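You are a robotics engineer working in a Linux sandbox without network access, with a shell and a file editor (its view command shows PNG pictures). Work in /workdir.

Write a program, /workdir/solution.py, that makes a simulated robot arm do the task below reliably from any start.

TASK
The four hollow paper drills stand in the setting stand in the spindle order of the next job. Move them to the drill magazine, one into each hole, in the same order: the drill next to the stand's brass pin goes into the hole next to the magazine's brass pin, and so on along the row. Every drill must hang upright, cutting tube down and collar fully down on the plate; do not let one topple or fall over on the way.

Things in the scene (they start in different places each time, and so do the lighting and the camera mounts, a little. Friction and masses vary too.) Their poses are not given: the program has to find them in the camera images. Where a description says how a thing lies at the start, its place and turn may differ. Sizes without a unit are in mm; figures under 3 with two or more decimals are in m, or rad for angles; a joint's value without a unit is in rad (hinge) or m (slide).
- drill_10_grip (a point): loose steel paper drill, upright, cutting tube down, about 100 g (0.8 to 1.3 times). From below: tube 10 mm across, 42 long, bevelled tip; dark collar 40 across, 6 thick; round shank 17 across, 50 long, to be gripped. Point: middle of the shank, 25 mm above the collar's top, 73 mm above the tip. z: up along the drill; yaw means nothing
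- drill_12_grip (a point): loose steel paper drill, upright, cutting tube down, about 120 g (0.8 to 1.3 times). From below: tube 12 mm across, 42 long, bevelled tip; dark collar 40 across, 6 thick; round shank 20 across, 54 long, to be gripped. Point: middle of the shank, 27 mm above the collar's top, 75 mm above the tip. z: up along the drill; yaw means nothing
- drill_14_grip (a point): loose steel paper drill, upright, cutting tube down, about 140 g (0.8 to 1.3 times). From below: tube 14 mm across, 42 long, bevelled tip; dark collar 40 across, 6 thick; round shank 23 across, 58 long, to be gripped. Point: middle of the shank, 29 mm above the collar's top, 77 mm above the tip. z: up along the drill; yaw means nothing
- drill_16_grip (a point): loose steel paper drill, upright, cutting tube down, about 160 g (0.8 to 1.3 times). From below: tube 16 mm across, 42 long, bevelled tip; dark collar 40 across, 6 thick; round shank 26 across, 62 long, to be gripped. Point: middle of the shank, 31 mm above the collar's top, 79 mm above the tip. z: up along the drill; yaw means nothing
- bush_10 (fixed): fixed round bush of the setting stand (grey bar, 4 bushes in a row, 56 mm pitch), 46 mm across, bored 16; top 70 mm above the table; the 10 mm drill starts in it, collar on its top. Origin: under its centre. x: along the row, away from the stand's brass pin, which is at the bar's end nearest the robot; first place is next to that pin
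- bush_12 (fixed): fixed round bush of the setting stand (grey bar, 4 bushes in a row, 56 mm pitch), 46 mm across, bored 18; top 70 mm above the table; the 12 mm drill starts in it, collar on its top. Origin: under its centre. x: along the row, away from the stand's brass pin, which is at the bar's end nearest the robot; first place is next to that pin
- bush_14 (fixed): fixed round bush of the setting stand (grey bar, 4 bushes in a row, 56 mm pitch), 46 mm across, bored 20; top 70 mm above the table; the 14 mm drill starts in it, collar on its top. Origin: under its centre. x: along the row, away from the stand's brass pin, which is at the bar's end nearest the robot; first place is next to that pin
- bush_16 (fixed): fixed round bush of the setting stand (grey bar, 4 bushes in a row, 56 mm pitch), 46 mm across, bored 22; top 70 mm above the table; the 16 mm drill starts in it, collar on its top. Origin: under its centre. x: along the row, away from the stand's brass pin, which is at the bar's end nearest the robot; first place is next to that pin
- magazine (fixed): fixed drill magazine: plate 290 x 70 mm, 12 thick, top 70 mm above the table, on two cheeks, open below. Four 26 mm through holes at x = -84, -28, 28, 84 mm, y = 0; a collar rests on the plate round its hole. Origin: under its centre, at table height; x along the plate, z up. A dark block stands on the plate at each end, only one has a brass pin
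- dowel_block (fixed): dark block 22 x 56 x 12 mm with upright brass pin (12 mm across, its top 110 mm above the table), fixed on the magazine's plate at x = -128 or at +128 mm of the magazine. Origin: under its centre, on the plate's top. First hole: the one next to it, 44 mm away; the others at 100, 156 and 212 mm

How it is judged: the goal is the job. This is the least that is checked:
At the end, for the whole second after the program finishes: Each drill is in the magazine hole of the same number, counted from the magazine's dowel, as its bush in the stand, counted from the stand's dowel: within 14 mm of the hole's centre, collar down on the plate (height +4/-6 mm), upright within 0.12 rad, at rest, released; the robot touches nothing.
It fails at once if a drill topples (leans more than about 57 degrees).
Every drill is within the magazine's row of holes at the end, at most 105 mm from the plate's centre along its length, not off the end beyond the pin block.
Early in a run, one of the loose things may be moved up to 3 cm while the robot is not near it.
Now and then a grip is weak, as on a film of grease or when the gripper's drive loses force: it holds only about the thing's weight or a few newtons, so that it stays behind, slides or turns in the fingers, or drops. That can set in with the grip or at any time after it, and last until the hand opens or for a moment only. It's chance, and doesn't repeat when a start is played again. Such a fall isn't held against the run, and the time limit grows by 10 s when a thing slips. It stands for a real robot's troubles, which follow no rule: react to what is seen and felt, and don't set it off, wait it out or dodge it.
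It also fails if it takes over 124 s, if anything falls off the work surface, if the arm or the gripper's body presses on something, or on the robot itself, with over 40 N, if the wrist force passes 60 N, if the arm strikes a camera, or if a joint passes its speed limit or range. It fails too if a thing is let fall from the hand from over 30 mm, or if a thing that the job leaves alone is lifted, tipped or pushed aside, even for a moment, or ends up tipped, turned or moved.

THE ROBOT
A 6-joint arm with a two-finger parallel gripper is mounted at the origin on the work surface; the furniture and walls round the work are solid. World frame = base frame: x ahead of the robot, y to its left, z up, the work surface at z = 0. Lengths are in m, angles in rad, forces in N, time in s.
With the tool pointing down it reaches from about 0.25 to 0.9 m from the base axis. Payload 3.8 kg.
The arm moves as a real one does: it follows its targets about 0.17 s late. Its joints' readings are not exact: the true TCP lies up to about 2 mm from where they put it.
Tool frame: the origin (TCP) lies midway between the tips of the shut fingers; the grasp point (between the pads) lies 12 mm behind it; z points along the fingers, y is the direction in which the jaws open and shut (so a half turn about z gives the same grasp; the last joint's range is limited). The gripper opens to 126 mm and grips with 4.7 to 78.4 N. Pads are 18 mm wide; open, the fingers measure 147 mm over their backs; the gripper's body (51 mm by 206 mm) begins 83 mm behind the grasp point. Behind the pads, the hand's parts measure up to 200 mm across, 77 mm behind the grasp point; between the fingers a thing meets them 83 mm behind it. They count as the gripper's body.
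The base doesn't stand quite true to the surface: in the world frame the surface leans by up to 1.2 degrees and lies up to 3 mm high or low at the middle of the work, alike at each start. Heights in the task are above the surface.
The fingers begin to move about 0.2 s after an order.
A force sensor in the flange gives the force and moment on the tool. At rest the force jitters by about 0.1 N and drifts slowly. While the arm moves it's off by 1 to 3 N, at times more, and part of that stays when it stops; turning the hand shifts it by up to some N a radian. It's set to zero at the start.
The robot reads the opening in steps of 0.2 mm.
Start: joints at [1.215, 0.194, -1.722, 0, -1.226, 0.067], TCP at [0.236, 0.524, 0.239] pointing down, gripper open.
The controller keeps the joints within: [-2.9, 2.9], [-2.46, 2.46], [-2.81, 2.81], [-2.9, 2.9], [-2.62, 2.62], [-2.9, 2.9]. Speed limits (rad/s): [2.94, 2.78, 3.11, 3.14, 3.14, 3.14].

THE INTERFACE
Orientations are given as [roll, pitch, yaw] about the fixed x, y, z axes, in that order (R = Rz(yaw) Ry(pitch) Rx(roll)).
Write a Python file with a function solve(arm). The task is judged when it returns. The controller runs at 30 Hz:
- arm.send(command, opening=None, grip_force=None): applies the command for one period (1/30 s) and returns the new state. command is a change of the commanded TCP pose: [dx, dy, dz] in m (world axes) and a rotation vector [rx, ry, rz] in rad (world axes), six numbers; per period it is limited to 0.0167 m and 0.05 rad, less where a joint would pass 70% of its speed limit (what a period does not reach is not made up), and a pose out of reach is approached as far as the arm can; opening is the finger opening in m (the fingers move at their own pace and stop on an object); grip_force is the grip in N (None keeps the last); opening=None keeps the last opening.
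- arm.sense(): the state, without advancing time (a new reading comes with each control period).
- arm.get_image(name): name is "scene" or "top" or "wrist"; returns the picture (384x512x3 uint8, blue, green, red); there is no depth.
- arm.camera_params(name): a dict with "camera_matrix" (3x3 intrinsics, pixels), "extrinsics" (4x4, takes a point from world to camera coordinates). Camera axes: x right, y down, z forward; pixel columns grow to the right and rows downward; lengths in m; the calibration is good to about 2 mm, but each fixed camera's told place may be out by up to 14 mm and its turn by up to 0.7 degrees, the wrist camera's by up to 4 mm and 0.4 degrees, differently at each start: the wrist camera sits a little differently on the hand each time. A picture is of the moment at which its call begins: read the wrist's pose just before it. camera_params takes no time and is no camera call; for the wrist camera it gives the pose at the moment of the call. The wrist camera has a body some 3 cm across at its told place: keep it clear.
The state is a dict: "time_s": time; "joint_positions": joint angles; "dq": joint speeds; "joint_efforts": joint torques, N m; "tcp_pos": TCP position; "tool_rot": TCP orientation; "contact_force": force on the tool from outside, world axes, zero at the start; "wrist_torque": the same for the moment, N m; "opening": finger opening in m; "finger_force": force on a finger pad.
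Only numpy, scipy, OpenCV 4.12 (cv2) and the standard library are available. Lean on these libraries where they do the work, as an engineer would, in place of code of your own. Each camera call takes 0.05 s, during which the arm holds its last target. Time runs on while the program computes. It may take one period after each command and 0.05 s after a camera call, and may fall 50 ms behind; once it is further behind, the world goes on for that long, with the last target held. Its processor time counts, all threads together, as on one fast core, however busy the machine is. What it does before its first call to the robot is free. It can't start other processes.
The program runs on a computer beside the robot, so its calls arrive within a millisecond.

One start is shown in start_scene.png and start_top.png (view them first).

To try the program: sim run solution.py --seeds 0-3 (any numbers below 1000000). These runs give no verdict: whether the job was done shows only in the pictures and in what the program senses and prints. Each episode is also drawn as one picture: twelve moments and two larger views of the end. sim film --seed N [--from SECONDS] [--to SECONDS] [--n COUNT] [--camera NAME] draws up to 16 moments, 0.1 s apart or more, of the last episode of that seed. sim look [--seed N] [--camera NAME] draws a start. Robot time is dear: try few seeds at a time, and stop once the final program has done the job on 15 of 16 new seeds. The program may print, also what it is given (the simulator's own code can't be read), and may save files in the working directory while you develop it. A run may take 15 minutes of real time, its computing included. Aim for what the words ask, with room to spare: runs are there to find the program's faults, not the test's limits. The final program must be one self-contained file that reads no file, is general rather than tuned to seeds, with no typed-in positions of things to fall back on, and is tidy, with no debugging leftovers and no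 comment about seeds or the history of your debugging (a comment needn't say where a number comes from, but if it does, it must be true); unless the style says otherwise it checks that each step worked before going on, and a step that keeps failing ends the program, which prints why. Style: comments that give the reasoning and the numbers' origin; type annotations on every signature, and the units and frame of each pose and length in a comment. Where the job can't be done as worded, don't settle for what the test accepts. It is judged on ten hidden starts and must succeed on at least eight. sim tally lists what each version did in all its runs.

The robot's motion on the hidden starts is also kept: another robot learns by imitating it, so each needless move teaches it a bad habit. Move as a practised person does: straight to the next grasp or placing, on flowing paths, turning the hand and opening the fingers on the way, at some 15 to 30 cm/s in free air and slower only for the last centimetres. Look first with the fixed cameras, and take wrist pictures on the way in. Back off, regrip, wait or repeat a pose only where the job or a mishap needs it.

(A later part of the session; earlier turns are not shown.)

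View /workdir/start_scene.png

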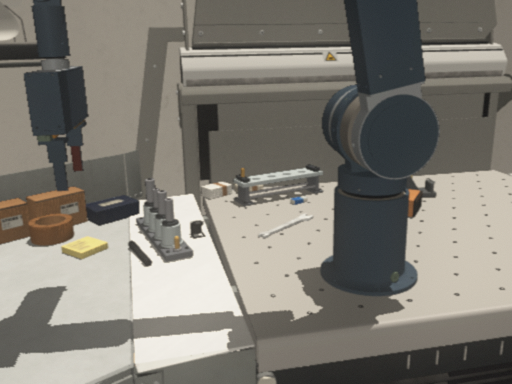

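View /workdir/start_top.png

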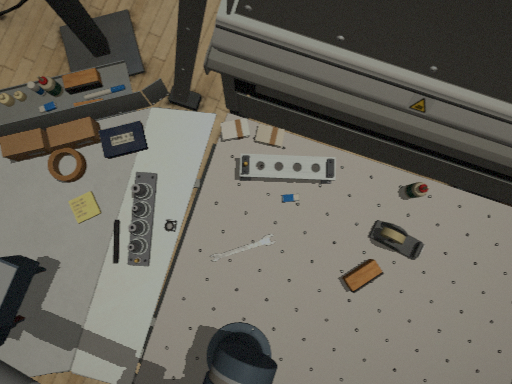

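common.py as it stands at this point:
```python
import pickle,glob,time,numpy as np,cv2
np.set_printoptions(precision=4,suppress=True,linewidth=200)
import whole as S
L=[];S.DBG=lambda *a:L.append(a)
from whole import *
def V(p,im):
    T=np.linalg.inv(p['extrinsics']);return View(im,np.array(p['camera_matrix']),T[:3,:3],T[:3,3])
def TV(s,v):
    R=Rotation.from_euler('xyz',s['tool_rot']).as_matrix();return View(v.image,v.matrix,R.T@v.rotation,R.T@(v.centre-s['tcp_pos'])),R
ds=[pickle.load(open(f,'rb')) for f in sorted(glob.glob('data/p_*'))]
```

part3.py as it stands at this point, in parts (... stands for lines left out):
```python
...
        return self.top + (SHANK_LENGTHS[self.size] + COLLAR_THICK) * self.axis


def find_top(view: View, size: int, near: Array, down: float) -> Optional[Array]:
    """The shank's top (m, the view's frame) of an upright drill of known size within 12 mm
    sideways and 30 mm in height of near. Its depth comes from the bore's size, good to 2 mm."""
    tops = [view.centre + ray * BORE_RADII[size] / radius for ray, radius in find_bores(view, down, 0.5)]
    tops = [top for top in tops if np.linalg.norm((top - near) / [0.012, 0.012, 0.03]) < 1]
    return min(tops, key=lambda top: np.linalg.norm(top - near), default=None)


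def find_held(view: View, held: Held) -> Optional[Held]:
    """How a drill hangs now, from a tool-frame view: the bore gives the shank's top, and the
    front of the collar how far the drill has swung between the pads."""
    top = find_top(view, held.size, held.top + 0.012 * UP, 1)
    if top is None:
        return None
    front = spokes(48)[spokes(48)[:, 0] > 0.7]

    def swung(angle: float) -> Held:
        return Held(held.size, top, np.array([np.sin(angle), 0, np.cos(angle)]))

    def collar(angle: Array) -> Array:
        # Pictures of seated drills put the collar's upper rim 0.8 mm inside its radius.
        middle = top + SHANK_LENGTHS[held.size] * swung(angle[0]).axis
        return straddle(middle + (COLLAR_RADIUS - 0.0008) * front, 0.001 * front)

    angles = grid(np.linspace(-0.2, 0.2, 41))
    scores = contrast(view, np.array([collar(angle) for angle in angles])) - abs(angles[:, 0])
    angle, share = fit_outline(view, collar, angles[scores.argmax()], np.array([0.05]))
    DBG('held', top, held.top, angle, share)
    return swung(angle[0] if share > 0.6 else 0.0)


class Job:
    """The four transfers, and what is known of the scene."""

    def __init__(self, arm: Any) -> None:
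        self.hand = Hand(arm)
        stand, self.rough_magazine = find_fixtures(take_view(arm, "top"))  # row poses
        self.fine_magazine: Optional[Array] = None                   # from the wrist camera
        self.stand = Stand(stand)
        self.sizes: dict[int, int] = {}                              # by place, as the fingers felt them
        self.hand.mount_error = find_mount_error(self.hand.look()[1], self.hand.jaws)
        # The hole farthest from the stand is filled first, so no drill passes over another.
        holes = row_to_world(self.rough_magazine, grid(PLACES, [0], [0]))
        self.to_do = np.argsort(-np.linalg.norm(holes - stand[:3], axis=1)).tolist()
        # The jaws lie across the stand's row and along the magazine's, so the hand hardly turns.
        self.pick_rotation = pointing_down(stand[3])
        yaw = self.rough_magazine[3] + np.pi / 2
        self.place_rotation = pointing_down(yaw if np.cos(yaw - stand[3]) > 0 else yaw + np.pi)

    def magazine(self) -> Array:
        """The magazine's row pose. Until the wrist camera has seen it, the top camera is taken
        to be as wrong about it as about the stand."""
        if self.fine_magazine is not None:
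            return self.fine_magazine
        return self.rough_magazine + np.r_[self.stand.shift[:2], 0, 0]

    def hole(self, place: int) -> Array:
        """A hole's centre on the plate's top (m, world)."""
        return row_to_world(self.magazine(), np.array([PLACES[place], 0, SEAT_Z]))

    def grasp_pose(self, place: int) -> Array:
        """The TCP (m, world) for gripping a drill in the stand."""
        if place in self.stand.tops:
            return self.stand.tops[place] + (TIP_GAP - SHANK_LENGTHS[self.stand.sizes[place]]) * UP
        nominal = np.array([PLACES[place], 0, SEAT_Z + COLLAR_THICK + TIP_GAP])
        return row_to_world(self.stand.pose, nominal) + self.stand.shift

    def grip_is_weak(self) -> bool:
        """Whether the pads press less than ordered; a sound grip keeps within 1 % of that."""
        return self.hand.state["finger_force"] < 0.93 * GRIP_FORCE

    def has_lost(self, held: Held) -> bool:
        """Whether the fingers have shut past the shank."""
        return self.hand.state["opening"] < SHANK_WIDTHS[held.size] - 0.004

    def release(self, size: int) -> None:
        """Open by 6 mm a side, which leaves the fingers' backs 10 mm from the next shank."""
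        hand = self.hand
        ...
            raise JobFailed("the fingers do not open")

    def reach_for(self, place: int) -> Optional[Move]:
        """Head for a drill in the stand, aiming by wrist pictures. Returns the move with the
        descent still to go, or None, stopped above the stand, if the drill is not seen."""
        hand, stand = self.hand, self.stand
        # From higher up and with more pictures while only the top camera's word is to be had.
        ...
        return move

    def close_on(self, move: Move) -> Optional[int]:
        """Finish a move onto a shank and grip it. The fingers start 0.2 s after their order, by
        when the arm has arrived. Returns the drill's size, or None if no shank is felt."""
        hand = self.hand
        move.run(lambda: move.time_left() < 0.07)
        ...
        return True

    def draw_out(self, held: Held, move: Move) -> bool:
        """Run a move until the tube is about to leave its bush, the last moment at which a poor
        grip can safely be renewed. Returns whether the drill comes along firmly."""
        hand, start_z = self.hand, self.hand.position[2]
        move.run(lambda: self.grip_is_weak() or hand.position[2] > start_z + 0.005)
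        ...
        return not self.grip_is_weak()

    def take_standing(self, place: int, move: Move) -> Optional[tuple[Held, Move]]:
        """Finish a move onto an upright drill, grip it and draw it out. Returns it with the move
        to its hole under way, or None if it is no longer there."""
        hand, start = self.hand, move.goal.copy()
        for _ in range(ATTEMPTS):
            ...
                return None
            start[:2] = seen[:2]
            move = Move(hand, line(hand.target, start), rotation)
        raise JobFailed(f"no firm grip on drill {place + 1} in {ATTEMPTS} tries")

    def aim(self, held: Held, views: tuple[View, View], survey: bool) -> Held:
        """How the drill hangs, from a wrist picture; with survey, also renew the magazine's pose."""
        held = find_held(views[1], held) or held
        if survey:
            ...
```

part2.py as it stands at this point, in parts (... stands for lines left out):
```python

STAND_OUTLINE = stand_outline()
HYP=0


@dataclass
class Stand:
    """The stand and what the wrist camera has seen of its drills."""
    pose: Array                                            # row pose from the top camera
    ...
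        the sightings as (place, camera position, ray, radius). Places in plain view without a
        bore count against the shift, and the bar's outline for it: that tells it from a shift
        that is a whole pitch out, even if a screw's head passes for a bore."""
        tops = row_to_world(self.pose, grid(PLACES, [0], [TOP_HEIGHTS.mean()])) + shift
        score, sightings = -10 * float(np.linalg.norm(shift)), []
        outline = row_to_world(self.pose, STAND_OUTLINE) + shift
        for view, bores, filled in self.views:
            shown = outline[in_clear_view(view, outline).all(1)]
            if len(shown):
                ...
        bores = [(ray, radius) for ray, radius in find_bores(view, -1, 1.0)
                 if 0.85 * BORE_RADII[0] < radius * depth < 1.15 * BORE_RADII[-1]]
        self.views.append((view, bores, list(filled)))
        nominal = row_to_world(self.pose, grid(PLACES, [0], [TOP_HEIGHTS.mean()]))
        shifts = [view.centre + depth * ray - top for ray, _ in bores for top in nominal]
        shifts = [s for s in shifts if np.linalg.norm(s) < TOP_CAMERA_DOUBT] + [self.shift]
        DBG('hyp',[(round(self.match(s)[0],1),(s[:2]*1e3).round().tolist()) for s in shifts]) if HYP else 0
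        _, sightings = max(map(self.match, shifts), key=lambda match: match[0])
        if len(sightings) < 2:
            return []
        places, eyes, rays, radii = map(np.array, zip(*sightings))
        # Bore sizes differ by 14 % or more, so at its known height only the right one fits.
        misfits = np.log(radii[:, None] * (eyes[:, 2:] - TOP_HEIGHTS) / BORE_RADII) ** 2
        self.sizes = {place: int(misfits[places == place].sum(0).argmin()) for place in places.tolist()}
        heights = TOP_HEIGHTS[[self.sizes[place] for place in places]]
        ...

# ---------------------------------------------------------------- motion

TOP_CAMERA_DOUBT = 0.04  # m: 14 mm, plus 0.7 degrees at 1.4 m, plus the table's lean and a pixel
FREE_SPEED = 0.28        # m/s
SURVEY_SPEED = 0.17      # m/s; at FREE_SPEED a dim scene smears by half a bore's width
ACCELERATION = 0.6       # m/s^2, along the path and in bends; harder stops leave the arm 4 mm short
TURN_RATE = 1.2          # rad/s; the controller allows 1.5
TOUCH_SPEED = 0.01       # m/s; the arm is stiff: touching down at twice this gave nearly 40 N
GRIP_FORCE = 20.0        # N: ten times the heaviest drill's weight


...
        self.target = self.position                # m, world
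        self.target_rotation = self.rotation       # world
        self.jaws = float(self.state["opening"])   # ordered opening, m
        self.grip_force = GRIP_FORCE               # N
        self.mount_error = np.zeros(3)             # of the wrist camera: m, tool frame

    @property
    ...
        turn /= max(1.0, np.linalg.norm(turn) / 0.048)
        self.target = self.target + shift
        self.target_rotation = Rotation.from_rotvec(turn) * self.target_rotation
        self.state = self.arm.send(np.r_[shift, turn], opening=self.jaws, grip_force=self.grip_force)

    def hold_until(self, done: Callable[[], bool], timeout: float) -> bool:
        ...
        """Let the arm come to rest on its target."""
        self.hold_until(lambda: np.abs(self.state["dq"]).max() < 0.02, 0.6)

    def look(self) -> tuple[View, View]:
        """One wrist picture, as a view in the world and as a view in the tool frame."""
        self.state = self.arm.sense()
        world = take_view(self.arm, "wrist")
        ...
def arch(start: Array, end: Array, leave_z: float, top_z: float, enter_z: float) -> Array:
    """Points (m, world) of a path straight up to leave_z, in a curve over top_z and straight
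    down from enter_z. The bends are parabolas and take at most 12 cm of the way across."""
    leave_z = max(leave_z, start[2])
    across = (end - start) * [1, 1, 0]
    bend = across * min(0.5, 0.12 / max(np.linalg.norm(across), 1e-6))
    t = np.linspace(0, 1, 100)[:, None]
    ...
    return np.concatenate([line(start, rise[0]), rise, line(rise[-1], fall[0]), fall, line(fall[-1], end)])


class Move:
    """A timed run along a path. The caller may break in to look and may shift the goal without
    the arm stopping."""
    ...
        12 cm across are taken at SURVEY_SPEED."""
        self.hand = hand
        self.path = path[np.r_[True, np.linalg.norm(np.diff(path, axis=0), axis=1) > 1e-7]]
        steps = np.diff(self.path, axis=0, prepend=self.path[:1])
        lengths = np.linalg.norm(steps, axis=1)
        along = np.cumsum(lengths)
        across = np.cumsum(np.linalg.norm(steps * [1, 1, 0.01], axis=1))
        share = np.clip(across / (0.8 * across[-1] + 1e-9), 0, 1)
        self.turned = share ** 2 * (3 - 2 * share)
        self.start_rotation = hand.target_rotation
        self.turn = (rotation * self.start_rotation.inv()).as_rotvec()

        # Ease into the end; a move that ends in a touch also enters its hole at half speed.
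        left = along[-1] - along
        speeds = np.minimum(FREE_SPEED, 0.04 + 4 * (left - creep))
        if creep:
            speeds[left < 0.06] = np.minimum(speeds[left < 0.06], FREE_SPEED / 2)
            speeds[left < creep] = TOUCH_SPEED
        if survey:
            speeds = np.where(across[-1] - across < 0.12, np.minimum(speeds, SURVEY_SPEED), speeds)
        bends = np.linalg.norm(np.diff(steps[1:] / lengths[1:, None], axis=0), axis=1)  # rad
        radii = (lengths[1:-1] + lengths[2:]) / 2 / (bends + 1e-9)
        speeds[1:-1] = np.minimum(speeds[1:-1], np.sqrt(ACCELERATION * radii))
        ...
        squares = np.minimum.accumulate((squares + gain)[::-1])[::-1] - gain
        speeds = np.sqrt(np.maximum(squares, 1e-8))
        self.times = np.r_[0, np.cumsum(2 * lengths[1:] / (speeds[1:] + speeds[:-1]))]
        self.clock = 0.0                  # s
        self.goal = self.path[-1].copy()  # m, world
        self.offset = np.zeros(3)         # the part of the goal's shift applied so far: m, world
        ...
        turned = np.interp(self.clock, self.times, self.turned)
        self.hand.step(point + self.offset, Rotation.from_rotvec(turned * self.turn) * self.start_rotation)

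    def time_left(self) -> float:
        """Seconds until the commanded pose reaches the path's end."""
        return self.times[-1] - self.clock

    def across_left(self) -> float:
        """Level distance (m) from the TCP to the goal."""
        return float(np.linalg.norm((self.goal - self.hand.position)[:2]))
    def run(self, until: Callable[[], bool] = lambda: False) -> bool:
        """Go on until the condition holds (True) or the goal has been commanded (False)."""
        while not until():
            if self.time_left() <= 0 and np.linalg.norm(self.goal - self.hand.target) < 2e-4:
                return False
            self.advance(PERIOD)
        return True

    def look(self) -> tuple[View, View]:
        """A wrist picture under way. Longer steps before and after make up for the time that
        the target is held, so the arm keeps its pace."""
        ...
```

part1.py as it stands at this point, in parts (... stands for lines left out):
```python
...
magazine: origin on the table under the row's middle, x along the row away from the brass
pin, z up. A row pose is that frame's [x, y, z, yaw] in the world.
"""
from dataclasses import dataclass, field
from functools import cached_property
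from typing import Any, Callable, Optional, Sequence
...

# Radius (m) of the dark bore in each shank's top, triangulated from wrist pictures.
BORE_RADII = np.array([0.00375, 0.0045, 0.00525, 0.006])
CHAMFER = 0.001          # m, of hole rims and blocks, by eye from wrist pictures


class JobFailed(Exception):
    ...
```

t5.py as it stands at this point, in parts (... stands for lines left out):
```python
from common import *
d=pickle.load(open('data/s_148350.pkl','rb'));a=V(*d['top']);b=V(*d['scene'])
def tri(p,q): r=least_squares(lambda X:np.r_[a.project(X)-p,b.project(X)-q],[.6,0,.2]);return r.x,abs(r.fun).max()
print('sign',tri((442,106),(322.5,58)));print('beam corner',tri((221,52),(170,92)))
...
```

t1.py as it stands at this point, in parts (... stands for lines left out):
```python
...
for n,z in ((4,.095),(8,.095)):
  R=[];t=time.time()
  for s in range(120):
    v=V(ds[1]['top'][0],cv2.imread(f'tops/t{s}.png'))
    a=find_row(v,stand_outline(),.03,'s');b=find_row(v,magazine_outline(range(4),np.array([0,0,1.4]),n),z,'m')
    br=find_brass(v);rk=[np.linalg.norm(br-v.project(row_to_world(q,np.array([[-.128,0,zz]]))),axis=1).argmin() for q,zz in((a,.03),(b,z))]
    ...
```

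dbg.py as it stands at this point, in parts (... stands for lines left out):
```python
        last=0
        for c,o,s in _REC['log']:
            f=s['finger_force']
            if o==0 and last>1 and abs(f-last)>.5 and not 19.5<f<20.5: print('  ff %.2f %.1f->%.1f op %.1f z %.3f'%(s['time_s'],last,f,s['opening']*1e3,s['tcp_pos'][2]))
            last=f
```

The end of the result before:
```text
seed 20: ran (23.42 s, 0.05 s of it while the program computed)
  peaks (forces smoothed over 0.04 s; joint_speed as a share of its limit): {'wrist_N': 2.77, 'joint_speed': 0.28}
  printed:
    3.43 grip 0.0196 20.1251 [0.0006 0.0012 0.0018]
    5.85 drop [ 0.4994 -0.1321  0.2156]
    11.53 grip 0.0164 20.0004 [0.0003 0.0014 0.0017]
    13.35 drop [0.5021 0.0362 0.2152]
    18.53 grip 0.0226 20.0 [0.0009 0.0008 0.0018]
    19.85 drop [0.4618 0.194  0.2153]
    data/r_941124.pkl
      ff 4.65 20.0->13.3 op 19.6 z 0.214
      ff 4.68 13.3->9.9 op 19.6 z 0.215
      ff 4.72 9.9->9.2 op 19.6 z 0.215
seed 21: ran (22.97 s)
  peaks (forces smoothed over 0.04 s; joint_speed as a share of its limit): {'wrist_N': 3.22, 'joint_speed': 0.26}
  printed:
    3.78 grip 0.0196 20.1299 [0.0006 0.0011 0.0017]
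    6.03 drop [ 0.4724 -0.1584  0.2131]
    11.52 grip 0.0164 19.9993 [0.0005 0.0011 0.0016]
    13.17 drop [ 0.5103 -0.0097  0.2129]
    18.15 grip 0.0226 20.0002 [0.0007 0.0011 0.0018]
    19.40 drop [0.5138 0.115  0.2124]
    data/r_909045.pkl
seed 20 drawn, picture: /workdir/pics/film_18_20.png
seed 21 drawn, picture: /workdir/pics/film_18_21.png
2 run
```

```bash
cd /workdir; python3 - <<'E'
import pickle,numpy as np,cv2
I=[]
for f in('941124','909045'):
    d=pickle.load(open(f'data/r_{f}.pkl','rb'));I+=[im for n,s,p,im in d['img'] if s['tcp_pos'][2]>.28]
cv2.imwrite('m.png',np.vstack([np.hstack(I[i:i+4]) for i in range(0,12,4)]+[np.hstack([cv2.resize(cv2.imread(f'pics/film_18_{s}.png')[675:,600:],(1024,768)) for s in(20,21)])]))
E
```

View /workdir/m.png

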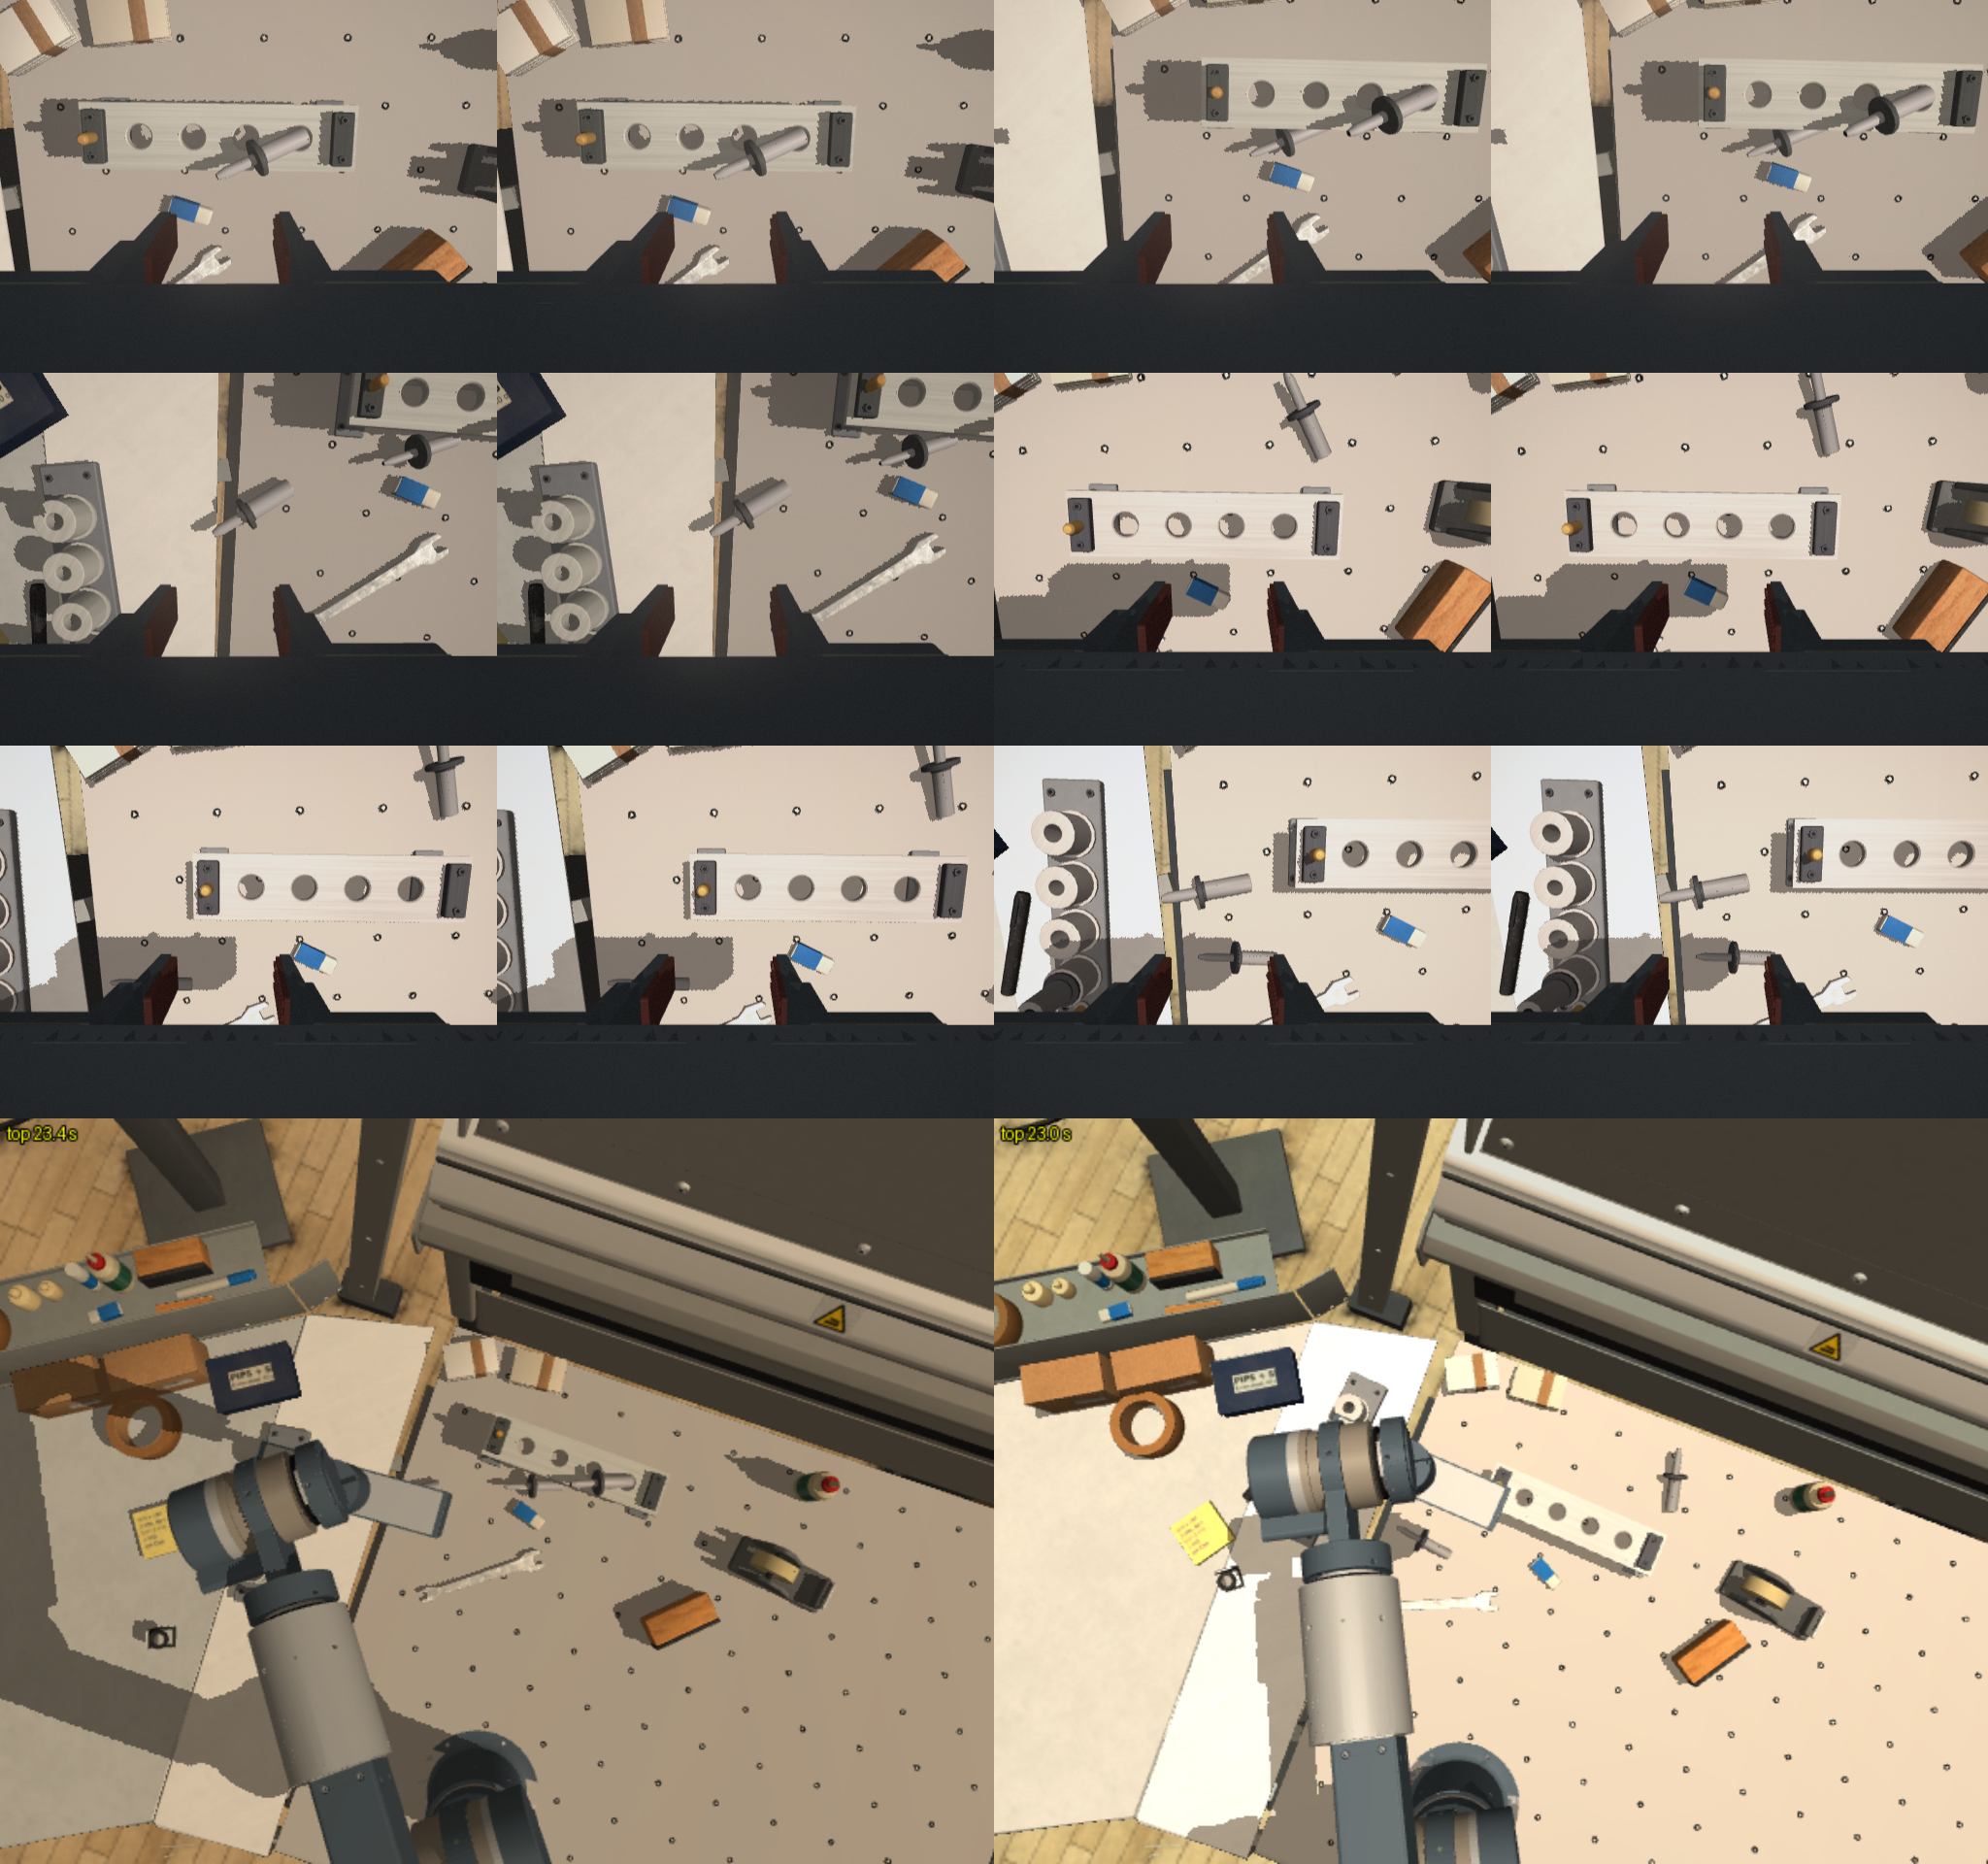

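```bash
cd /workdir; cat > part3.py <<'E'
# ---------------------------------------------------------------- the job

CLEAR_Z = TOP_HEIGHTS[-1] + 0.017  # m: fingertips above this pass over every seated drill
OVERVIEW_Z = 0.26   # m: from this TCP height the wrist camera takes in a whole row
# Fingertips above the collar at the grip (m): the grasp point is within 3 mm of any shank's middle.
TIP_GAP = SHANK_LENGTHS.mean() / 2 - GRASP_BEHIND_TCP
APPROACH_OPENING = SHANK_WIDTHS[-1] + 0.02  # m: 10 mm a side
OVERTRAVEL = 0.005  # m: a collar is aimed this much too low, more than the heights are in doubt
CREEP = OVERTRAVEL + 0.003  # m: the last part of setting down, made at TOUCH_SPEED
TOUCH_FORCE = 4.0   # N: above the 3 N by which motion upsets the sensor
ATTEMPTS = 5


class Job:
    """The four transfers, and what is known of the scene."""

    def __init__(self, arm: Any) -> None:
        self.hand = Hand(arm)
        stand, self.rough_magazine = find_fixtures(take_view(arm, "top"))  # row poses
        self.fine_magazine: Optional[Array] = None  # row pose from the wrist camera
        self.stand = Stand(stand)
        self.sizes: dict[int, int] = {}             # by place, as the fingers felt them
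        self.hand.mount_error = find_mount_error(self.hand.look()[1], self.hand.jaws)
        # The hole farthest from the stand is filled first, so no drill passes over another.
        holes = row_to_world(self.rough_magazine, grid(PLACES, [0], [0]))
        self.to_do: list[int] = np.argsort(-np.linalg.norm(holes - stand[:3], axis=1)).tolist()
        # The jaws lie across the stand's row and along the magazine's, so the hand hardly turns.
        self.pick_rotation = pointing_down(stand[3])
        yaw = self.rough_magazine[3] + np.pi / 2
        self.place_rotation = pointing_down(yaw if np.cos(yaw - stand[3]) > 0 else yaw + np.pi)

    def magazine(self) -> Array:
        """The magazine's row pose. Until the wrist camera has seen it, the top camera is taken
        to be as wrong about it as about the stand."""
        if self.fine_magazine is not None:
            return self.fine_magazine
        return self.rough_magazine + np.r_[self.stand.shift[:2], 0, 0]

    def hole(self, place: int) -> Array:
        """A hole's centre on the plate's top (m, world)."""
        return row_to_world(self.magazine(), np.array([PLACES[place], 0, SEAT_Z]))

    def grasp_goal(self, place: int) -> Array:
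        """The TCP (m, world) for gripping a drill in the stand."""
        return self.stand.seat(place) + (COLLAR_THICK + TIP_GAP) * UP

    def seat_goal(self, place: int, held: Held) -> Array:
        """The TCP (m, world) to aim for when setting a drill down in its hole."""
        return self.hole(place) - self.place_rotation.apply(held.seat()) - OVERTRAVEL * UP

    def reach_for(self, place: int) -> Optional[Move]:
        """Head for a drill in the stand, aiming by wrist pictures. Returns the move with the
        descent still to go, or None, stopped above the stand, if the drill is not seen."""
        hand, stand = self.hand, self.stand
        # From higher up and with more pictures while there is only the top camera to go by.
        survey = not stand.tops
        top_z, distances = (0.23, [0.075, 0.04, 0.012]) if survey else (0.195, [0.015])  # m
        path = arch(hand.target, self.grasp_goal(place), CLEAR_Z, top_z, CLEAR_Z)
        move = Move(hand, path, self.pick_rotation, survey=survey)
        move.run(lambda: hand.position[2] > CLEAR_Z)
        hand.jaws = APPROACH_OPENING
        seen = False
        for distance in distances:
            move.run(lambda: move.across_left() < distance or move.way_left() < 0.075)
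            seen = place in stand.observe(move.look()[0], self.to_do)
            move.goal = self.grasp_goal(place)
        if seen:
            return move
        DBG('not seen')
        hand.halt()  # for a picture without smear
        if place not in stand.observe(hand.look()[0], self.to_do):
            return None
        return Move(hand, swoop(hand.target, self.grasp_goal(place)), self.pick_rotation)

    def close_on(self, move: Move) -> Optional[int]:
        """Finish a move onto a shank and grip it. The fingers start 0.2 s after their order, by
        when the arm is all but there. Returns the drill's size, or None if no shank is felt."""
        hand = self.hand
        move.run(lambda: move.way_left() < 0.0015)
        hand.jaws = 0.0
        move.run()
        hand.hold_until(lambda: not hand.grip_is_weak(), 0.7)
        DBG('grip', hand.state['opening'], hand.state['finger_force'], hand.position - move.goal)
        misfits = abs(SHANK_WIDTHS - hand.state["opening"])
        return int(misfits.argmin()) if misfits.min() < 0.0015 else None

    def draw_out(self, held: Held, move: Move) -> bool:
        """Run a move until the tube is about to leave its bush, the last moment at which a poor
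        grip can safely be renewed. Returns whether the drill comes along firmly."""
        hand, start_z = self.hand, self.hand.position[2]
        move.run(lambda: hand.grip_is_weak() or hand.position[2] > start_z + 0.005)
        if hand.grip_is_weak():
            return False
        # The hand is some 10 mm up in this picture; a drill left behind is that much lower in it.
        top = find_top(move.look()[1], held.size, held.top, 1)
        DBG('lift', hand.position[2]-start_z, hand.target[2]-start_z, top, held.top)
        if top is not None and top[2] > held.top[2] + 0.007:
            return False
        move.run(lambda: hand.grip_is_weak() or hand.target[2] > start_z + TUBE_LENGTH + 0.01)
        return not hand.grip_is_weak()

    def lower_to_touch(self, held: Held, move: Move) -> bool:
        """Finish a move down, stopping if the drill meets something or leaves the hand. Returns
        whether a touch was felt; a weak grip gives way before TOUCH_FORCE is reached."""
        hand, forces = self.hand, []

        def must_stop() -> bool:
            forces.append(hand.state["contact_force"][2])
            return forces[-1] - np.median(forces[-15:]) > TOUCH_FORCE or hand.has_lost(held)

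        if not (move.run(must_stop) or hand.hold_until(must_stop, 0.15)):
            return False
        hand.step(np.r_[hand.target[:2], hand.position[2]], hand.target_rotation)
        return not hand.has_lost(held)

    def set_back(self, held: Held, top: Array) -> bool:
        """Break off a lift and leave the drill seated again, its shank's top at top (m, world).
        Returns False if it is neither there nor in the hand."""
        hand = self.hand
        hand.halt()
        seen = find_top(hand.look()[0], held.size, top + 0.015 * UP, -1)
        DBG('setback', seen, top, hand.position)
        lost = hand.has_lost(held)
        lifted = (hand.position[2] - held.top[2] if seen is None else seen[2]) - top[2]  # m
        if not lost and lifted > OVERTRAVEL:
            goal = np.r_[top[:2], hand.position[2] - lifted - OVERTRAVEL]
            self.lower_to_touch(held, Move(hand, line(hand.target, goal), hand.target_rotation, CREEP))
        hand.release(held)
        return seen is not None or not lost

    def take(self, place: int, move: Move) -> Optional[tuple[Held, Move]]:
        """Finish a move onto an upright drill, grip it and draw it out. Returns it with the move
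        to its hole under way, or None if it is gone."""
        hand, start = self.hand, move.goal.copy()
        for _ in range(ATTEMPTS):
            size = self.close_on(move)
            if size is None:
                return None
            self.sizes[place] = size
            top = start + (SHANK_LENGTHS[size] - TIP_GAP) * UP  # m, world
            held = Held(size, (hand.position - top) * UP, UP)
            # Straight until the tip is 10 mm out, over at 35 mm above the magazine's pin, and
            # straight again from 18 mm above the plate.
            out_z = start[2] + TUBE_LENGTH
            path = arch(hand.target, self.seat_goal(place, held),
                        out_z + 0.010, out_z + 0.075, out_z + 0.018)
            move = Move(hand, path, self.place_rotation, CREEP, survey=self.fine_magazine is None)
            if self.draw_out(held, move):
                return held, move
            print(f"Weak grip on drill {place + 1}: gripping it anew.")
            if not self.set_back(held, top):
                return None
            move = Move(hand, line(hand.target, start), hand.target_rotation)
        raise JobFailed(f"no firm grip on drill {place + 1} in {ATTEMPTS} tries")

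    def aim(self, held: Held, views: tuple[View, View], survey: bool) -> Held:
        """How the drill hangs, from a wrist picture; with survey, also renew the magazine's pose."""
        held = find_held(views[1], held) or held
        if survey:
            collar = self.hand.position + self.hand.rotation.apply(held.seat())  # m, world
            doubt = 0.021 if self.fine_magazine is None else 0.003  # m, under half a pitch
            pose = refine_magazine(views[0], self.magazine(), self.to_do, collar, doubt)
            if pose is not None:
                self.fine_magazine = pose
        return held

    def carry(self, place: int, held: Held, move: Move) -> Held:
        """Run a move until the tip is 15 mm above its hole, where the arm can still stop, or the
        drill is lost. Returns how it hangs."""
        hand, survey, slipping = self.hand, self.fine_magazine is None, False

        def at_end() -> bool:
            nonlocal slipping
            slipping = slipping or hand.grip_is_weak()
            return hand.has_lost(held) or hand.position[2] < entry_z(move) and move.way_left() < 0.08

        # Once the grip has felt weak the drill may go on sliding, so it is watched more closely.
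        planned = (0.09, 0.02) if survey else (0.05,)
        for distance in (0.15, 0.09, 0.05, 0.02):  # m
            move.run(lambda: at_end() or move.across_left() < distance)
            if (slipping or distance in planned) and not hand.has_lost(held):
                held = self.aim(held, move.look(), survey and distance in planned)
                move.goal = self.seat_goal(place, held)
        move.run(at_end)
        return held

    def is_seated(self, place: int) -> bool:
        """Whether the wrist camera shows the drill's top where it is with the collar down on its
        hole, to the 6 mm to which the two heights are known together."""
        wanted = self.hole(place) + (TOP_HEIGHTS[self.sizes[place]] - SEAT_Z) * UP  # m, world
        top = find_top(self.hand.look()[0], self.sizes[place], wanted, -1)
        DBG('seated', None if top is None else top - wanted)
        return top is not None and top[2] - wanted[2] < 0.006

    def insert(self, place: int, held: Held, move: Move) -> bool:
        """Finish a move into a hole until the collar is down. False if the drill is lost first."""
        hand = self.hand
        for _ in range(ATTEMPTS):
            # The thickest tube has 5 mm of play, and the arm is still closing in at this height.
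            DBG('gate', move.across_left())
            if self.fine_magazine is not None and move.across_left() < 0.006:
                touched = self.lower_to_touch(held, move)
                early = hand.position[2] - move.goal[2] - OVERTRAVEL  # m
                DBG('touch', touched, hand.position - move.goal)
                if touched and early < 0.005:
                    self.fine_magazine[2] += early / 2  # touch and sight weigh the same
                    return True
                if not hand.has_lost(held) and self.is_seated(place):
                    return True
            hand.halt()
            if hand.has_lost(held):
                return False
            print(f"Drill {place + 1} is not in line with its hole: aiming again.")
            above = np.r_[move.goal[:2], entry_z(move) + 0.025]  # m, world
            Move(hand, line(hand.target, above), self.place_rotation).run()
            hand.settle()
            held = self.aim(held, hand.look(), True)
            move = Move(hand, swoop(hand.target, self.seat_goal(place, held)), self.place_rotation, CREEP)
            move.run(lambda: hand.position[2] < entry_z(move))
        raise JobFailed(f"drill {place + 1} did not go into its hole in {ATTEMPTS} tries")

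    def search(self, place: int) -> Optional[Move]:
        """Look for a missing drill upright in any bush or hole. Returns the move onto it, or
        None if it has dropped into its own hole."""
        hand = self.hand
        bushes = [i for i in range(4) if i == place or i not in self.to_do]
        rows = [(self.stand.seat, bushes, self.pick_rotation), (self.hole, self.to_do, self.place_rotation)]
        rows.sort(key=lambda row: np.linalg.norm(row[0](place) - hand.position))
        radii = BORE_RADII[[self.sizes[place]]] if place in self.sizes else BORE_RADII
        for seat_of, places, rotation in rows:
            above = np.r_[(seat_of(1) + seat_of(2))[:2] / 2, OVERVIEW_Z]  # m, world
            move = Move(hand, arch(hand.target, above, CLEAR_Z, OVERVIEW_Z, OVERVIEW_Z), rotation)
            move.run(lambda: hand.position[2] > CLEAR_Z)
            hand.jaws = APPROACH_OPENING
            move.run()
            hand.settle()
            view = hand.look()[0]
            for i in places:
                seat = find_standing(view, seat_of(i), radii)
                if seat is None:
                    continue
                if np.linalg.norm(seat - self.hole(place)) < HOLE_RADIUS:
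                    return None
                goal = seat + (COLLAR_THICK + TIP_GAP) * UP
                return Move(hand, arch(hand.target, goal, OVERVIEW_Z, OVERVIEW_Z, CLEAR_Z + 0.01), rotation)
        raise JobFailed(f"drill {place + 1} is upright in no bush or hole, so it must have fallen")

    def transfer(self, place: int) -> None:
        """Bring one drill from its bush into its hole."""
        move = self.reach_for(place)
        for _ in range(ATTEMPTS):
            taken = None if move is None else self.take(place, move)
            if taken is not None:
                held, move = taken
                held = self.carry(place, held, move)
                if self.insert(place, held, move):
                    self.hand.release(held)
                    if self.is_seated(place):
                        return
            print(f"Drill {place + 1} is not where it should be: looking for it.")
            move = self.search(place)
            if move is None:
                return
        raise JobFailed(f"drill {place + 1} is not seated after {ATTEMPTS} tries")

    def run(self) -> None:
        """Move all drills, then lift the hand clear."""
        while self.to_do:
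            self.transfer(self.to_do[0])
            self.to_do.pop(0)
        hand = self.hand
        Move(hand, line(hand.target, np.r_[hand.target[:2], CLEAR_Z]), hand.target_rotation).run()
        hand.settle()


def entry_z(move: Move) -> float:
    """TCP height (m, world) at which a move to set a drill down has its tip 15 mm above the plate."""
    return move.goal[2] + OVERTRAVEL + TUBE_LENGTH + 0.015


def solve(arm: Any) -> None:
    """Do the job, or stop and say why it cannot be done."""
    try:
        Job(arm).run()
    except JobFailed as reason:
        print(f"Stopped: {reason}.")
    else:
        print("All four drills are seated in the magazine.")
E
python3 - <<'E'
s=open('part2.py').read()
s=s.replace("\nSTAND_OUTLINE = stand_outline()\nHYP=0\n","")
import re
s=re.sub(r"DBG\('hyp'.*\n        ","",s)
a=s.index("@dataclass\nclass Stand");b=s.index("    def match")
s=s[:a]+'''def find_top(view: View, size: int, near: Array, down: float) -> Optional[Array]:
    """The shank's top (m, the view's frame) of a close, upright drill of known size, within 12 mm
    sideways and 30 mm in height of near. Its depth comes from the bore's apparent size."""
    tops = [view.centre + ray * BORE_RADII[size] / radius for ray, radius in find_bores(view, down, 0.5)]
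    tops = [top for top in tops if np.linalg.norm((top - near) / [0.012, 0.012, 0.03]) < 1]
    return min(tops, key=lambda top: np.linalg.norm(top - near), default=None)


def find_standing(view: View, seat: Array, radii: Array) -> Optional[Array]:
    """Middle of the collar's underside (m, world) of a drill that stands in the bush or hole at
    seat (m, world) and has a bore of one of the radii (m), to half the step between sizes."""
    for ray, radius in find_bores(view, -1, 1.0):
        for size in np.flatnonzero(np.isin(BORE_RADII, radii)):
            rise = COLLAR_THICK + SHANK_LENGTHS[size]
            depth = view.centre[2] - seat[2] - rise
            found = view.centre + depth * ray - rise * UP
            if np.linalg.norm(found - seat) < 0.011 and abs(radius * depth - BORE_RADII[size]) < 0.000375:
                return found
    return None


@dataclass
class Held:
    """A drill in the hand."""
    size: int     # index into SHANK_WIDTHS
    top: Array    # middle of the shank's top: m, tool frame
    axis: Array   # unit vector from there towards the tip, tool frame

    def seat(self) -> Array:
        """Middle of the collar's underside (m, tool frame)."""
        return self.top + (SHANK_LENGTHS[self.size] + COLLAR_THICK) * self.axis


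def find_held(view: View, held: Held) -> Optional[Held]:
    """How a drill hangs now, from a tool-frame view: the bore gives the shank's top, which is
    looked for mostly further down, and the collar's front how far it has swung between the pads."""
    top = find_top(view, held.size, held.top + [0, 0, 0.012], 1)
    if top is None:
        DBG('held none')
        return None
    front = spokes(48)[spokes(48)[:, 0] > 0.7]

    def swung(angle: float) -> Held:
        return Held(held.size, top, np.array([np.sin(angle), 0, np.cos(angle)]))

    def collar(angle: Array) -> Array:
        # Pictures of seated drills put the collar's upper rim 0.8 mm inside its radius.
        middle = top + SHANK_LENGTHS[held.size] * swung(angle[0]).axis
        return straddle(middle + (COLLAR_RADIUS - 0.0008) * front, 0.001 * front)

    angles = grid(np.linspace(-0.2, 0.2, 41))
    scores = contrast(view, np.array([collar(angle) for angle in angles])) - abs(angles[:, 0])
    angle, share = fit_outline(view, collar, angles[scores.argmax()], np.array([0.05]))
    DBG('held', top, held.top, angle, share)
    return swung(angle[0] if share > 0.6 else 0.0)


class Stand:
    """The stand and what the wrist camera has seen of its drills."""

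    def __init__(self, pose: Array) -> None:
        self.pose = pose                    # row pose from the top camera
        self.shift = np.zeros(3)            # true place less that pose: m, world
        self.outline = row_to_world(pose, stand_outline())                        # m, world
        self.rough_tops = row_to_world(pose, grid(PLACES, [0], [TOP_HEIGHTS.mean()]))  # m, world
        self.views: list[tuple[View, list[tuple[Array, float]], list[int]]] = []  # bores, places
        self.tops: dict[int, Array] = {}    # by place: the shank's top (m, world)
        self.sizes: dict[int, int] = {}     # by place: index into SHANK_WIDTHS, by sight

    def seat(self, place: int) -> Array:
        """Where a drill's axis meets the top of its bush (m, world)."""
        if place in self.tops:
            return self.tops[place] - (COLLAR_THICK + SHANK_LENGTHS[self.sizes[place]]) * UP
        return row_to_world(self.pose, np.array([PLACES[place], 0, SEAT_Z])) + self.shift

'''+s[b:]
s=s.replace("def find_standing(view: View, seat: Array, radii: Array)","def find_standing(view: View, seat: Array, sizes: Sequence[int])").replace("for size in np.flatnonzero(np.isin(BORE_RADII, radii)):","for size in sizes:").replace("has a bore of one of the radii (m), to half the step between sizes","has the bore of one of the sizes, to half the step between them")
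s=s.replace("tops = row_to_world(self.pose, grid(PLACES, [0], [TOP_HEIGHTS.mean()])) + shift","tops, outline = self.rough_tops + shift, self.outline + shift")
s=s.replace("        outline = row_to_world(self.pose, STAND_OUTLINE) + shift\n","")
s=s.replace("        nominal = row_to_world(self.pose, grid(PLACES, [0], [TOP_HEIGHTS.mean()]))\n","").replace("for top in nominal]","for top in self.rough_tops]")
s=s.replace("""        shifts = [s for s in shifts if np.linalg.norm(s) < TOP_CAMERA_DOUBT] + [self.shift]
""","""        # Once a drill has been taken out, the shift is proven and no other is tried.
        shifts = [self.shift] + [s for s in shifts if len(filled) == 4 and np.linalg.norm(s) < TOP_CAMERA_DOUBT]
""")
s=s.replace("""        # Bore sizes differ by 14 % or more, so at its known height only the right one fits.
""","""        # Bores differ by 14 % or more. A smeared one may pass for the next size, which costs
        # about 1 mm of aim; the fingers have the last word on the size.
""")
l="TOP_CAMERA_DOUBT = 0.04  # m: 14 mm, plus 0.7 degrees at 1.4 m, plus the table's lean and a pixel\n"
s=s.replace(l,"")
s=s.replace("GRIP_FORCE = 20.0        # N: ten times the heaviest drill's weight","GRIP_FORCE = 15.0        # N: 7 times the heaviest drill, yet a blocked one slides well under 60 N")
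s=s.replace("        self.grip_force = GRIP_FORCE               # N\n","").replace("grip_force=self.grip_force","grip_force=GRIP_FORCE")
s=s.replace('''    def look(self) -> tuple[View, View]:
        """One wrist''','''    def halt(self) -> None:
        """Stop where the arm is, short of the target, which runs up to 5 cm ahead of it."""
        here = self.position
        while np.linalg.norm(here - self.target) > 1e-6:
            self.step(here, self.target_rotation)
        self.settle()

    def grip_is_weak(self) -> bool:
        """Whether the pads press less than ordered; a sound grip keeps within about 1 % of that."""
        return self.state["finger_force"] < 0.93 * GRIP_FORCE

    def has_lost(self, held: Held) -> bool:
        """Whether the fingers have shut past the shank."""
        return self.state["opening"] < SHANK_WIDTHS[held.size] - 0.004

    def release(self, held: Held) -> None:
        """Open by 6 mm a side, which keeps the fingers clear of the next shank and of the pin."""
        self.jaws = SHANK_WIDTHS[held.size] + 0.012
        if not self.hold_until(lambda: self.state["opening"] > self.jaws - 0.007, 1.5):
            raise JobFailed("the fingers do not open")

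    def look(self) -> tuple[View, View]:
        """One wrist''')
s=s.replace("    leave_z = max(leave_z, start[2])\n","    leave_z, top_z = max(leave_z, start[2]), max(top_z, start[2])\n")
s=s.replace('''class Move:''','''def swoop(start: Array, end: Array) -> Array:
    """Points (m, world) of a path down that makes its small way across within the first 10 mm."""
    return arch(start, end, start[2], start[2], start[2] - 0.01)


class Move:''')
a=s.index("    def time_left");b=s.index("    def across_left")
s=s[:a]+'''    def way_left(self) -> float:
        """Length (m) of the path that is still to be commanded."""
        return float(np.interp(self.clock, self.times, self.left))

'''+s[b:]
s=s.replace("self.time_left() <= 0","self.clock >= self.times[-1]")
a=s.index("        steps = np.diff(self.path");b=s.index("        self.clock = 0.0")
s=s[:a]+'''        steps = np.diff(self.path, axis=0, prepend=self.path[:1])
        along = np.cumsum(np.linalg.norm(steps, axis=1))                  # m
        across = np.cumsum(np.linalg.norm(steps * [1, 1, 0.01], axis=1))  # m; never quite zero
        self.left = along[-1] - along                                     # m
        share = np.clip(across / (0.8 * across[-1] + 1e-9), 0, 1)
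        self.turned = share ** 2 * (3 - 2 * share)
        self.start_rotation = hand.target_rotation
        self.turn = (rotation * self.start_rotation.inv()).as_rotvec()    # rad, world

        # Ease into the end; a move that ends in a touch also enters its hole at half speed.
        limits = np.clip(0.04 + 4 * (self.left - creep), TOUCH_SPEED, FREE_SPEED)
        if creep:
            limits = np.where(self.left < 0.06, np.minimum(limits, FREE_SPEED / 2), limits)
            limits[self.left < creep] = TOUCH_SPEED
        if survey:
            limits = np.where(across[-1] - across < 0.12, np.minimum(limits, SURVEY_SPEED), limits)
        self.times = timing(self.path, np.linalg.norm(self.turn) * self.turned, limits)
'''+s[b:]
s=s.replace('''class Move:''','''def timing(path: Array, angles: Array, limits: Array) -> Array:
    """The earliest times (s) at which a path's points (m, world) can be passed from rest to rest,
    given the angle (rad) turned by each point and its speed limit (m/s)."""
    steps = np.diff(path, axis=0)
    lengths = np.linalg.norm(steps, axis=1)
    bends = np.linalg.norm(np.diff(steps / lengths[:, None], axis=0), axis=1)  # rad
    radii = (lengths[:-1] + lengths[1:]) / 2 / (bends + 1e-9)
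    speeds = np.zeros(len(path))
    speeds[1:-1] = np.min([limits[1:-1], np.sqrt(ACCELERATION * radii),
                           (TURN_RATE * lengths / (np.diff(angles) + 1e-9))[:-1]], axis=0)
    # Speed squared changes by at most 2 a s over a way s, looking forwards and backwards.
    gain = 2 * ACCELERATION * np.r_[0, np.cumsum(lengths)]
    squares = np.minimum.accumulate(speeds ** 2 - gain) + gain
    squares = np.minimum.accumulate((squares + gain)[::-1])[::-1] - gain
    speeds = np.sqrt(np.maximum(squares, 1e-8))
    return np.r_[0, np.cumsum(2 * lengths / (speeds[1:] + speeds[:-1]))]


class Move:''')
open('part2.py','w').write(s)
p=open('part1.py').read()
p=p.replace("from dataclasses import dataclass, field","from dataclasses import dataclass").replace("by eye from wrist pictures\n","by eye from wrist pictures\n"+l)
open('part1.py','w').write(p)
s=open('part3.py').read()
s=s.replace("radii = BORE_RADII[[self.sizes[place]]] if place in self.sizes else BORE_RADII","sizes = [self.sizes[place]] if place in self.sizes else range(4)").replace("seat_of(i), radii)","seat_of(i), sizes)")
a=s.index("def entry_z");b=s.index("def solve");e=s[a:b];s=s[:a]+s[b:];s=s.replace("class Job:",e+"class Job:")
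open('part3.py','w').write(s)
E
cat part1.py part2.py part3.py > whole.py; rm part?.py
cat > build.sh <<'E'
cat whole.py dbg.py > dev.py; grep -v "DBG(" whole.py > solution.py
E
sed -i 's/not 19.5<f<20.5/last<15.5 and (f<last or last<14)/' dbg.py
sh build.sh; python3 -c "import solution"
cat > t5.py <<'E'
from common import *
d=pickle.load(open('data/s_148350.pkl','rb'));n=np.array([.9388,-.3444,0]);D=[]
for s in range(120):
    im=cv2.imread(f'tops/t{s}.png');v=V(d['top'][0],im);st,mg=find_fixtures(v);H=row_to_world(mg,grid(PLACES,[0],[0]));h=H[(H@n).argmax()]
    r=np.arange(.05,.4,.002);b=sample(v.brightness,v.project(h+r[:,None]*n)[None])[0];b=ndimage.median_filter(b,15);D.append(r[np.argmax(b<b[:40].max()-.7)])
print(np.argsort(D)[:12],np.sort(D)[:12])
E
python3 t5.py
cat > summ.sh <<'E'
grep -E "seed.*ran|peaks|ff |eak|rill|seated|gate|touch|not seen|none|setback|Error|File|pkl|Stopped| mag " $1 | awk '/gate|touch/{printf "%s",$0;next}1'
E
for s in 11 15; do sim run dev.py --seeds $s; done > out.txt; sh summ.sh out.txt
```

```text
[  9   6   3  85  86 110  28   5 112 114  79  81] [0.08  0.092 0.098 0.104 0.104 0.108 0.11  0.11  0.11  0.112 0.114 0.118]
seed 11: ran (32.9 s)
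  peaks (forces smoothed over 0.04 s; joint_speed as a share of its limit): {'wrist_N': 22.74, 'joint_speed': 0.31}
    5.82 mag [ 0.4697 -0.1491  0.0007  1.1773] 0.7727 88
    6.23 mag [ 0.4708 -0.1487 -0.0008  1.1756] 0.8592 71
    6.50 gate 0.0028    7.30 touch True [ 0.0005 -0.0005  0.0069]    7.62 seated [ 0.0006 -0.0007  0.0012]
    Weak grip on drill 2: gripping it anew.
    11.35 setback [0.4715 0.2333 0.1332] [0.4714 0.2322 0.1395] [0.4712 0.2328 0.1039]
    14.58 gate 0.0013    15.52 touch True [0.0006 0.     0.0054]    15.83 seated [ 0.0004 -0.0001  0.0004]
    18.02 not seen
    Weak grip on drill 3: gripping it anew.
    20.38 setback [0.5209 0.2083 0.1282] [0.5225 0.2062 0.1335] [0.5224 0.207  0.1019]
    23.32 gate 0.0011    24.28 touch True [0.0006 0.0003 0.0052]    24.60 seated [0.0007 0.0003 0.0011]
    29.52 gate 0.0016    30.42 touch True [0.0007 0.0005 0.0058]    30.73 seated [ 0.0007  0.0005 -0.    ]
    All four drills are seated in the magazine.
    data/r_975530.pkl
      ff 11.20 15.0->9.8 op 19.6 z 0.103
      ff 11.23 9.8->7.3 op 19.8 z 0.103
      ff 11.27 7.3->6.8 op 19.8 z 0.104
      ff 20.23 15.0->13.5 op 16.6 z 0.101
      ff 20.27 13.5->13.0 op 16.6 z 0.101
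seed 15: ran (30.72 s)
  peaks (forces smoothed over 0.04 s; joint_speed as a share of its limit): {'wrist_N': 29.33, 'joint_speed': 0.31}
    6.02 mag [ 0.452  -0.1705 -0.0029  1.3311] 0.5795 88
    6.45 mag [ 0.454  -0.1693 -0.0012  1.3313] 0.6571 70
    6.68 gate 0.0016    7.48 touch True [ 0.0005 -0.0004  0.007 ]    7.80 seated [ 0.0009 -0.0003  0.0016]
    14.12 gate 0.0013    14.92 touch True [ 0.0008 -0.0001  0.0069]    15.23 seated [ 0.0013 -0.0005  0.0007]
    21.08 gate 0.0016    21.95 touch True [0.0008 0.0003 0.0062]    22.27 seated [ 0.001  -0.0003  0.0004]
    27.65 gate 0.0024    28.18 touch True [0.0002 0.0006 0.0103]    28.23 seated [0.0004 0.0005 0.0004]
    28.55 seated [0.0005 0.0005 0.0007]
    All four drills are seated in the magazine.
    data/r_198598.pkl
      ff 5.77 15.0->11.1 op 16.6 z 0.216
      ff 5.80 11.1->10.4 op 16.6 z 0.215
      ff 5.87 10.2->15.1 op 16.6 z 0.215
      ff 11.35 2.7->14.7 op 25.5 z 0.099
      ff 27.58 15.0->10.5 op 19.6 z 0.167
      ff 27.62 10.5->9.2 op 19.6 z 0.161
      ff 27.68 8.9->15.1 op 19.6 z 0.150
```

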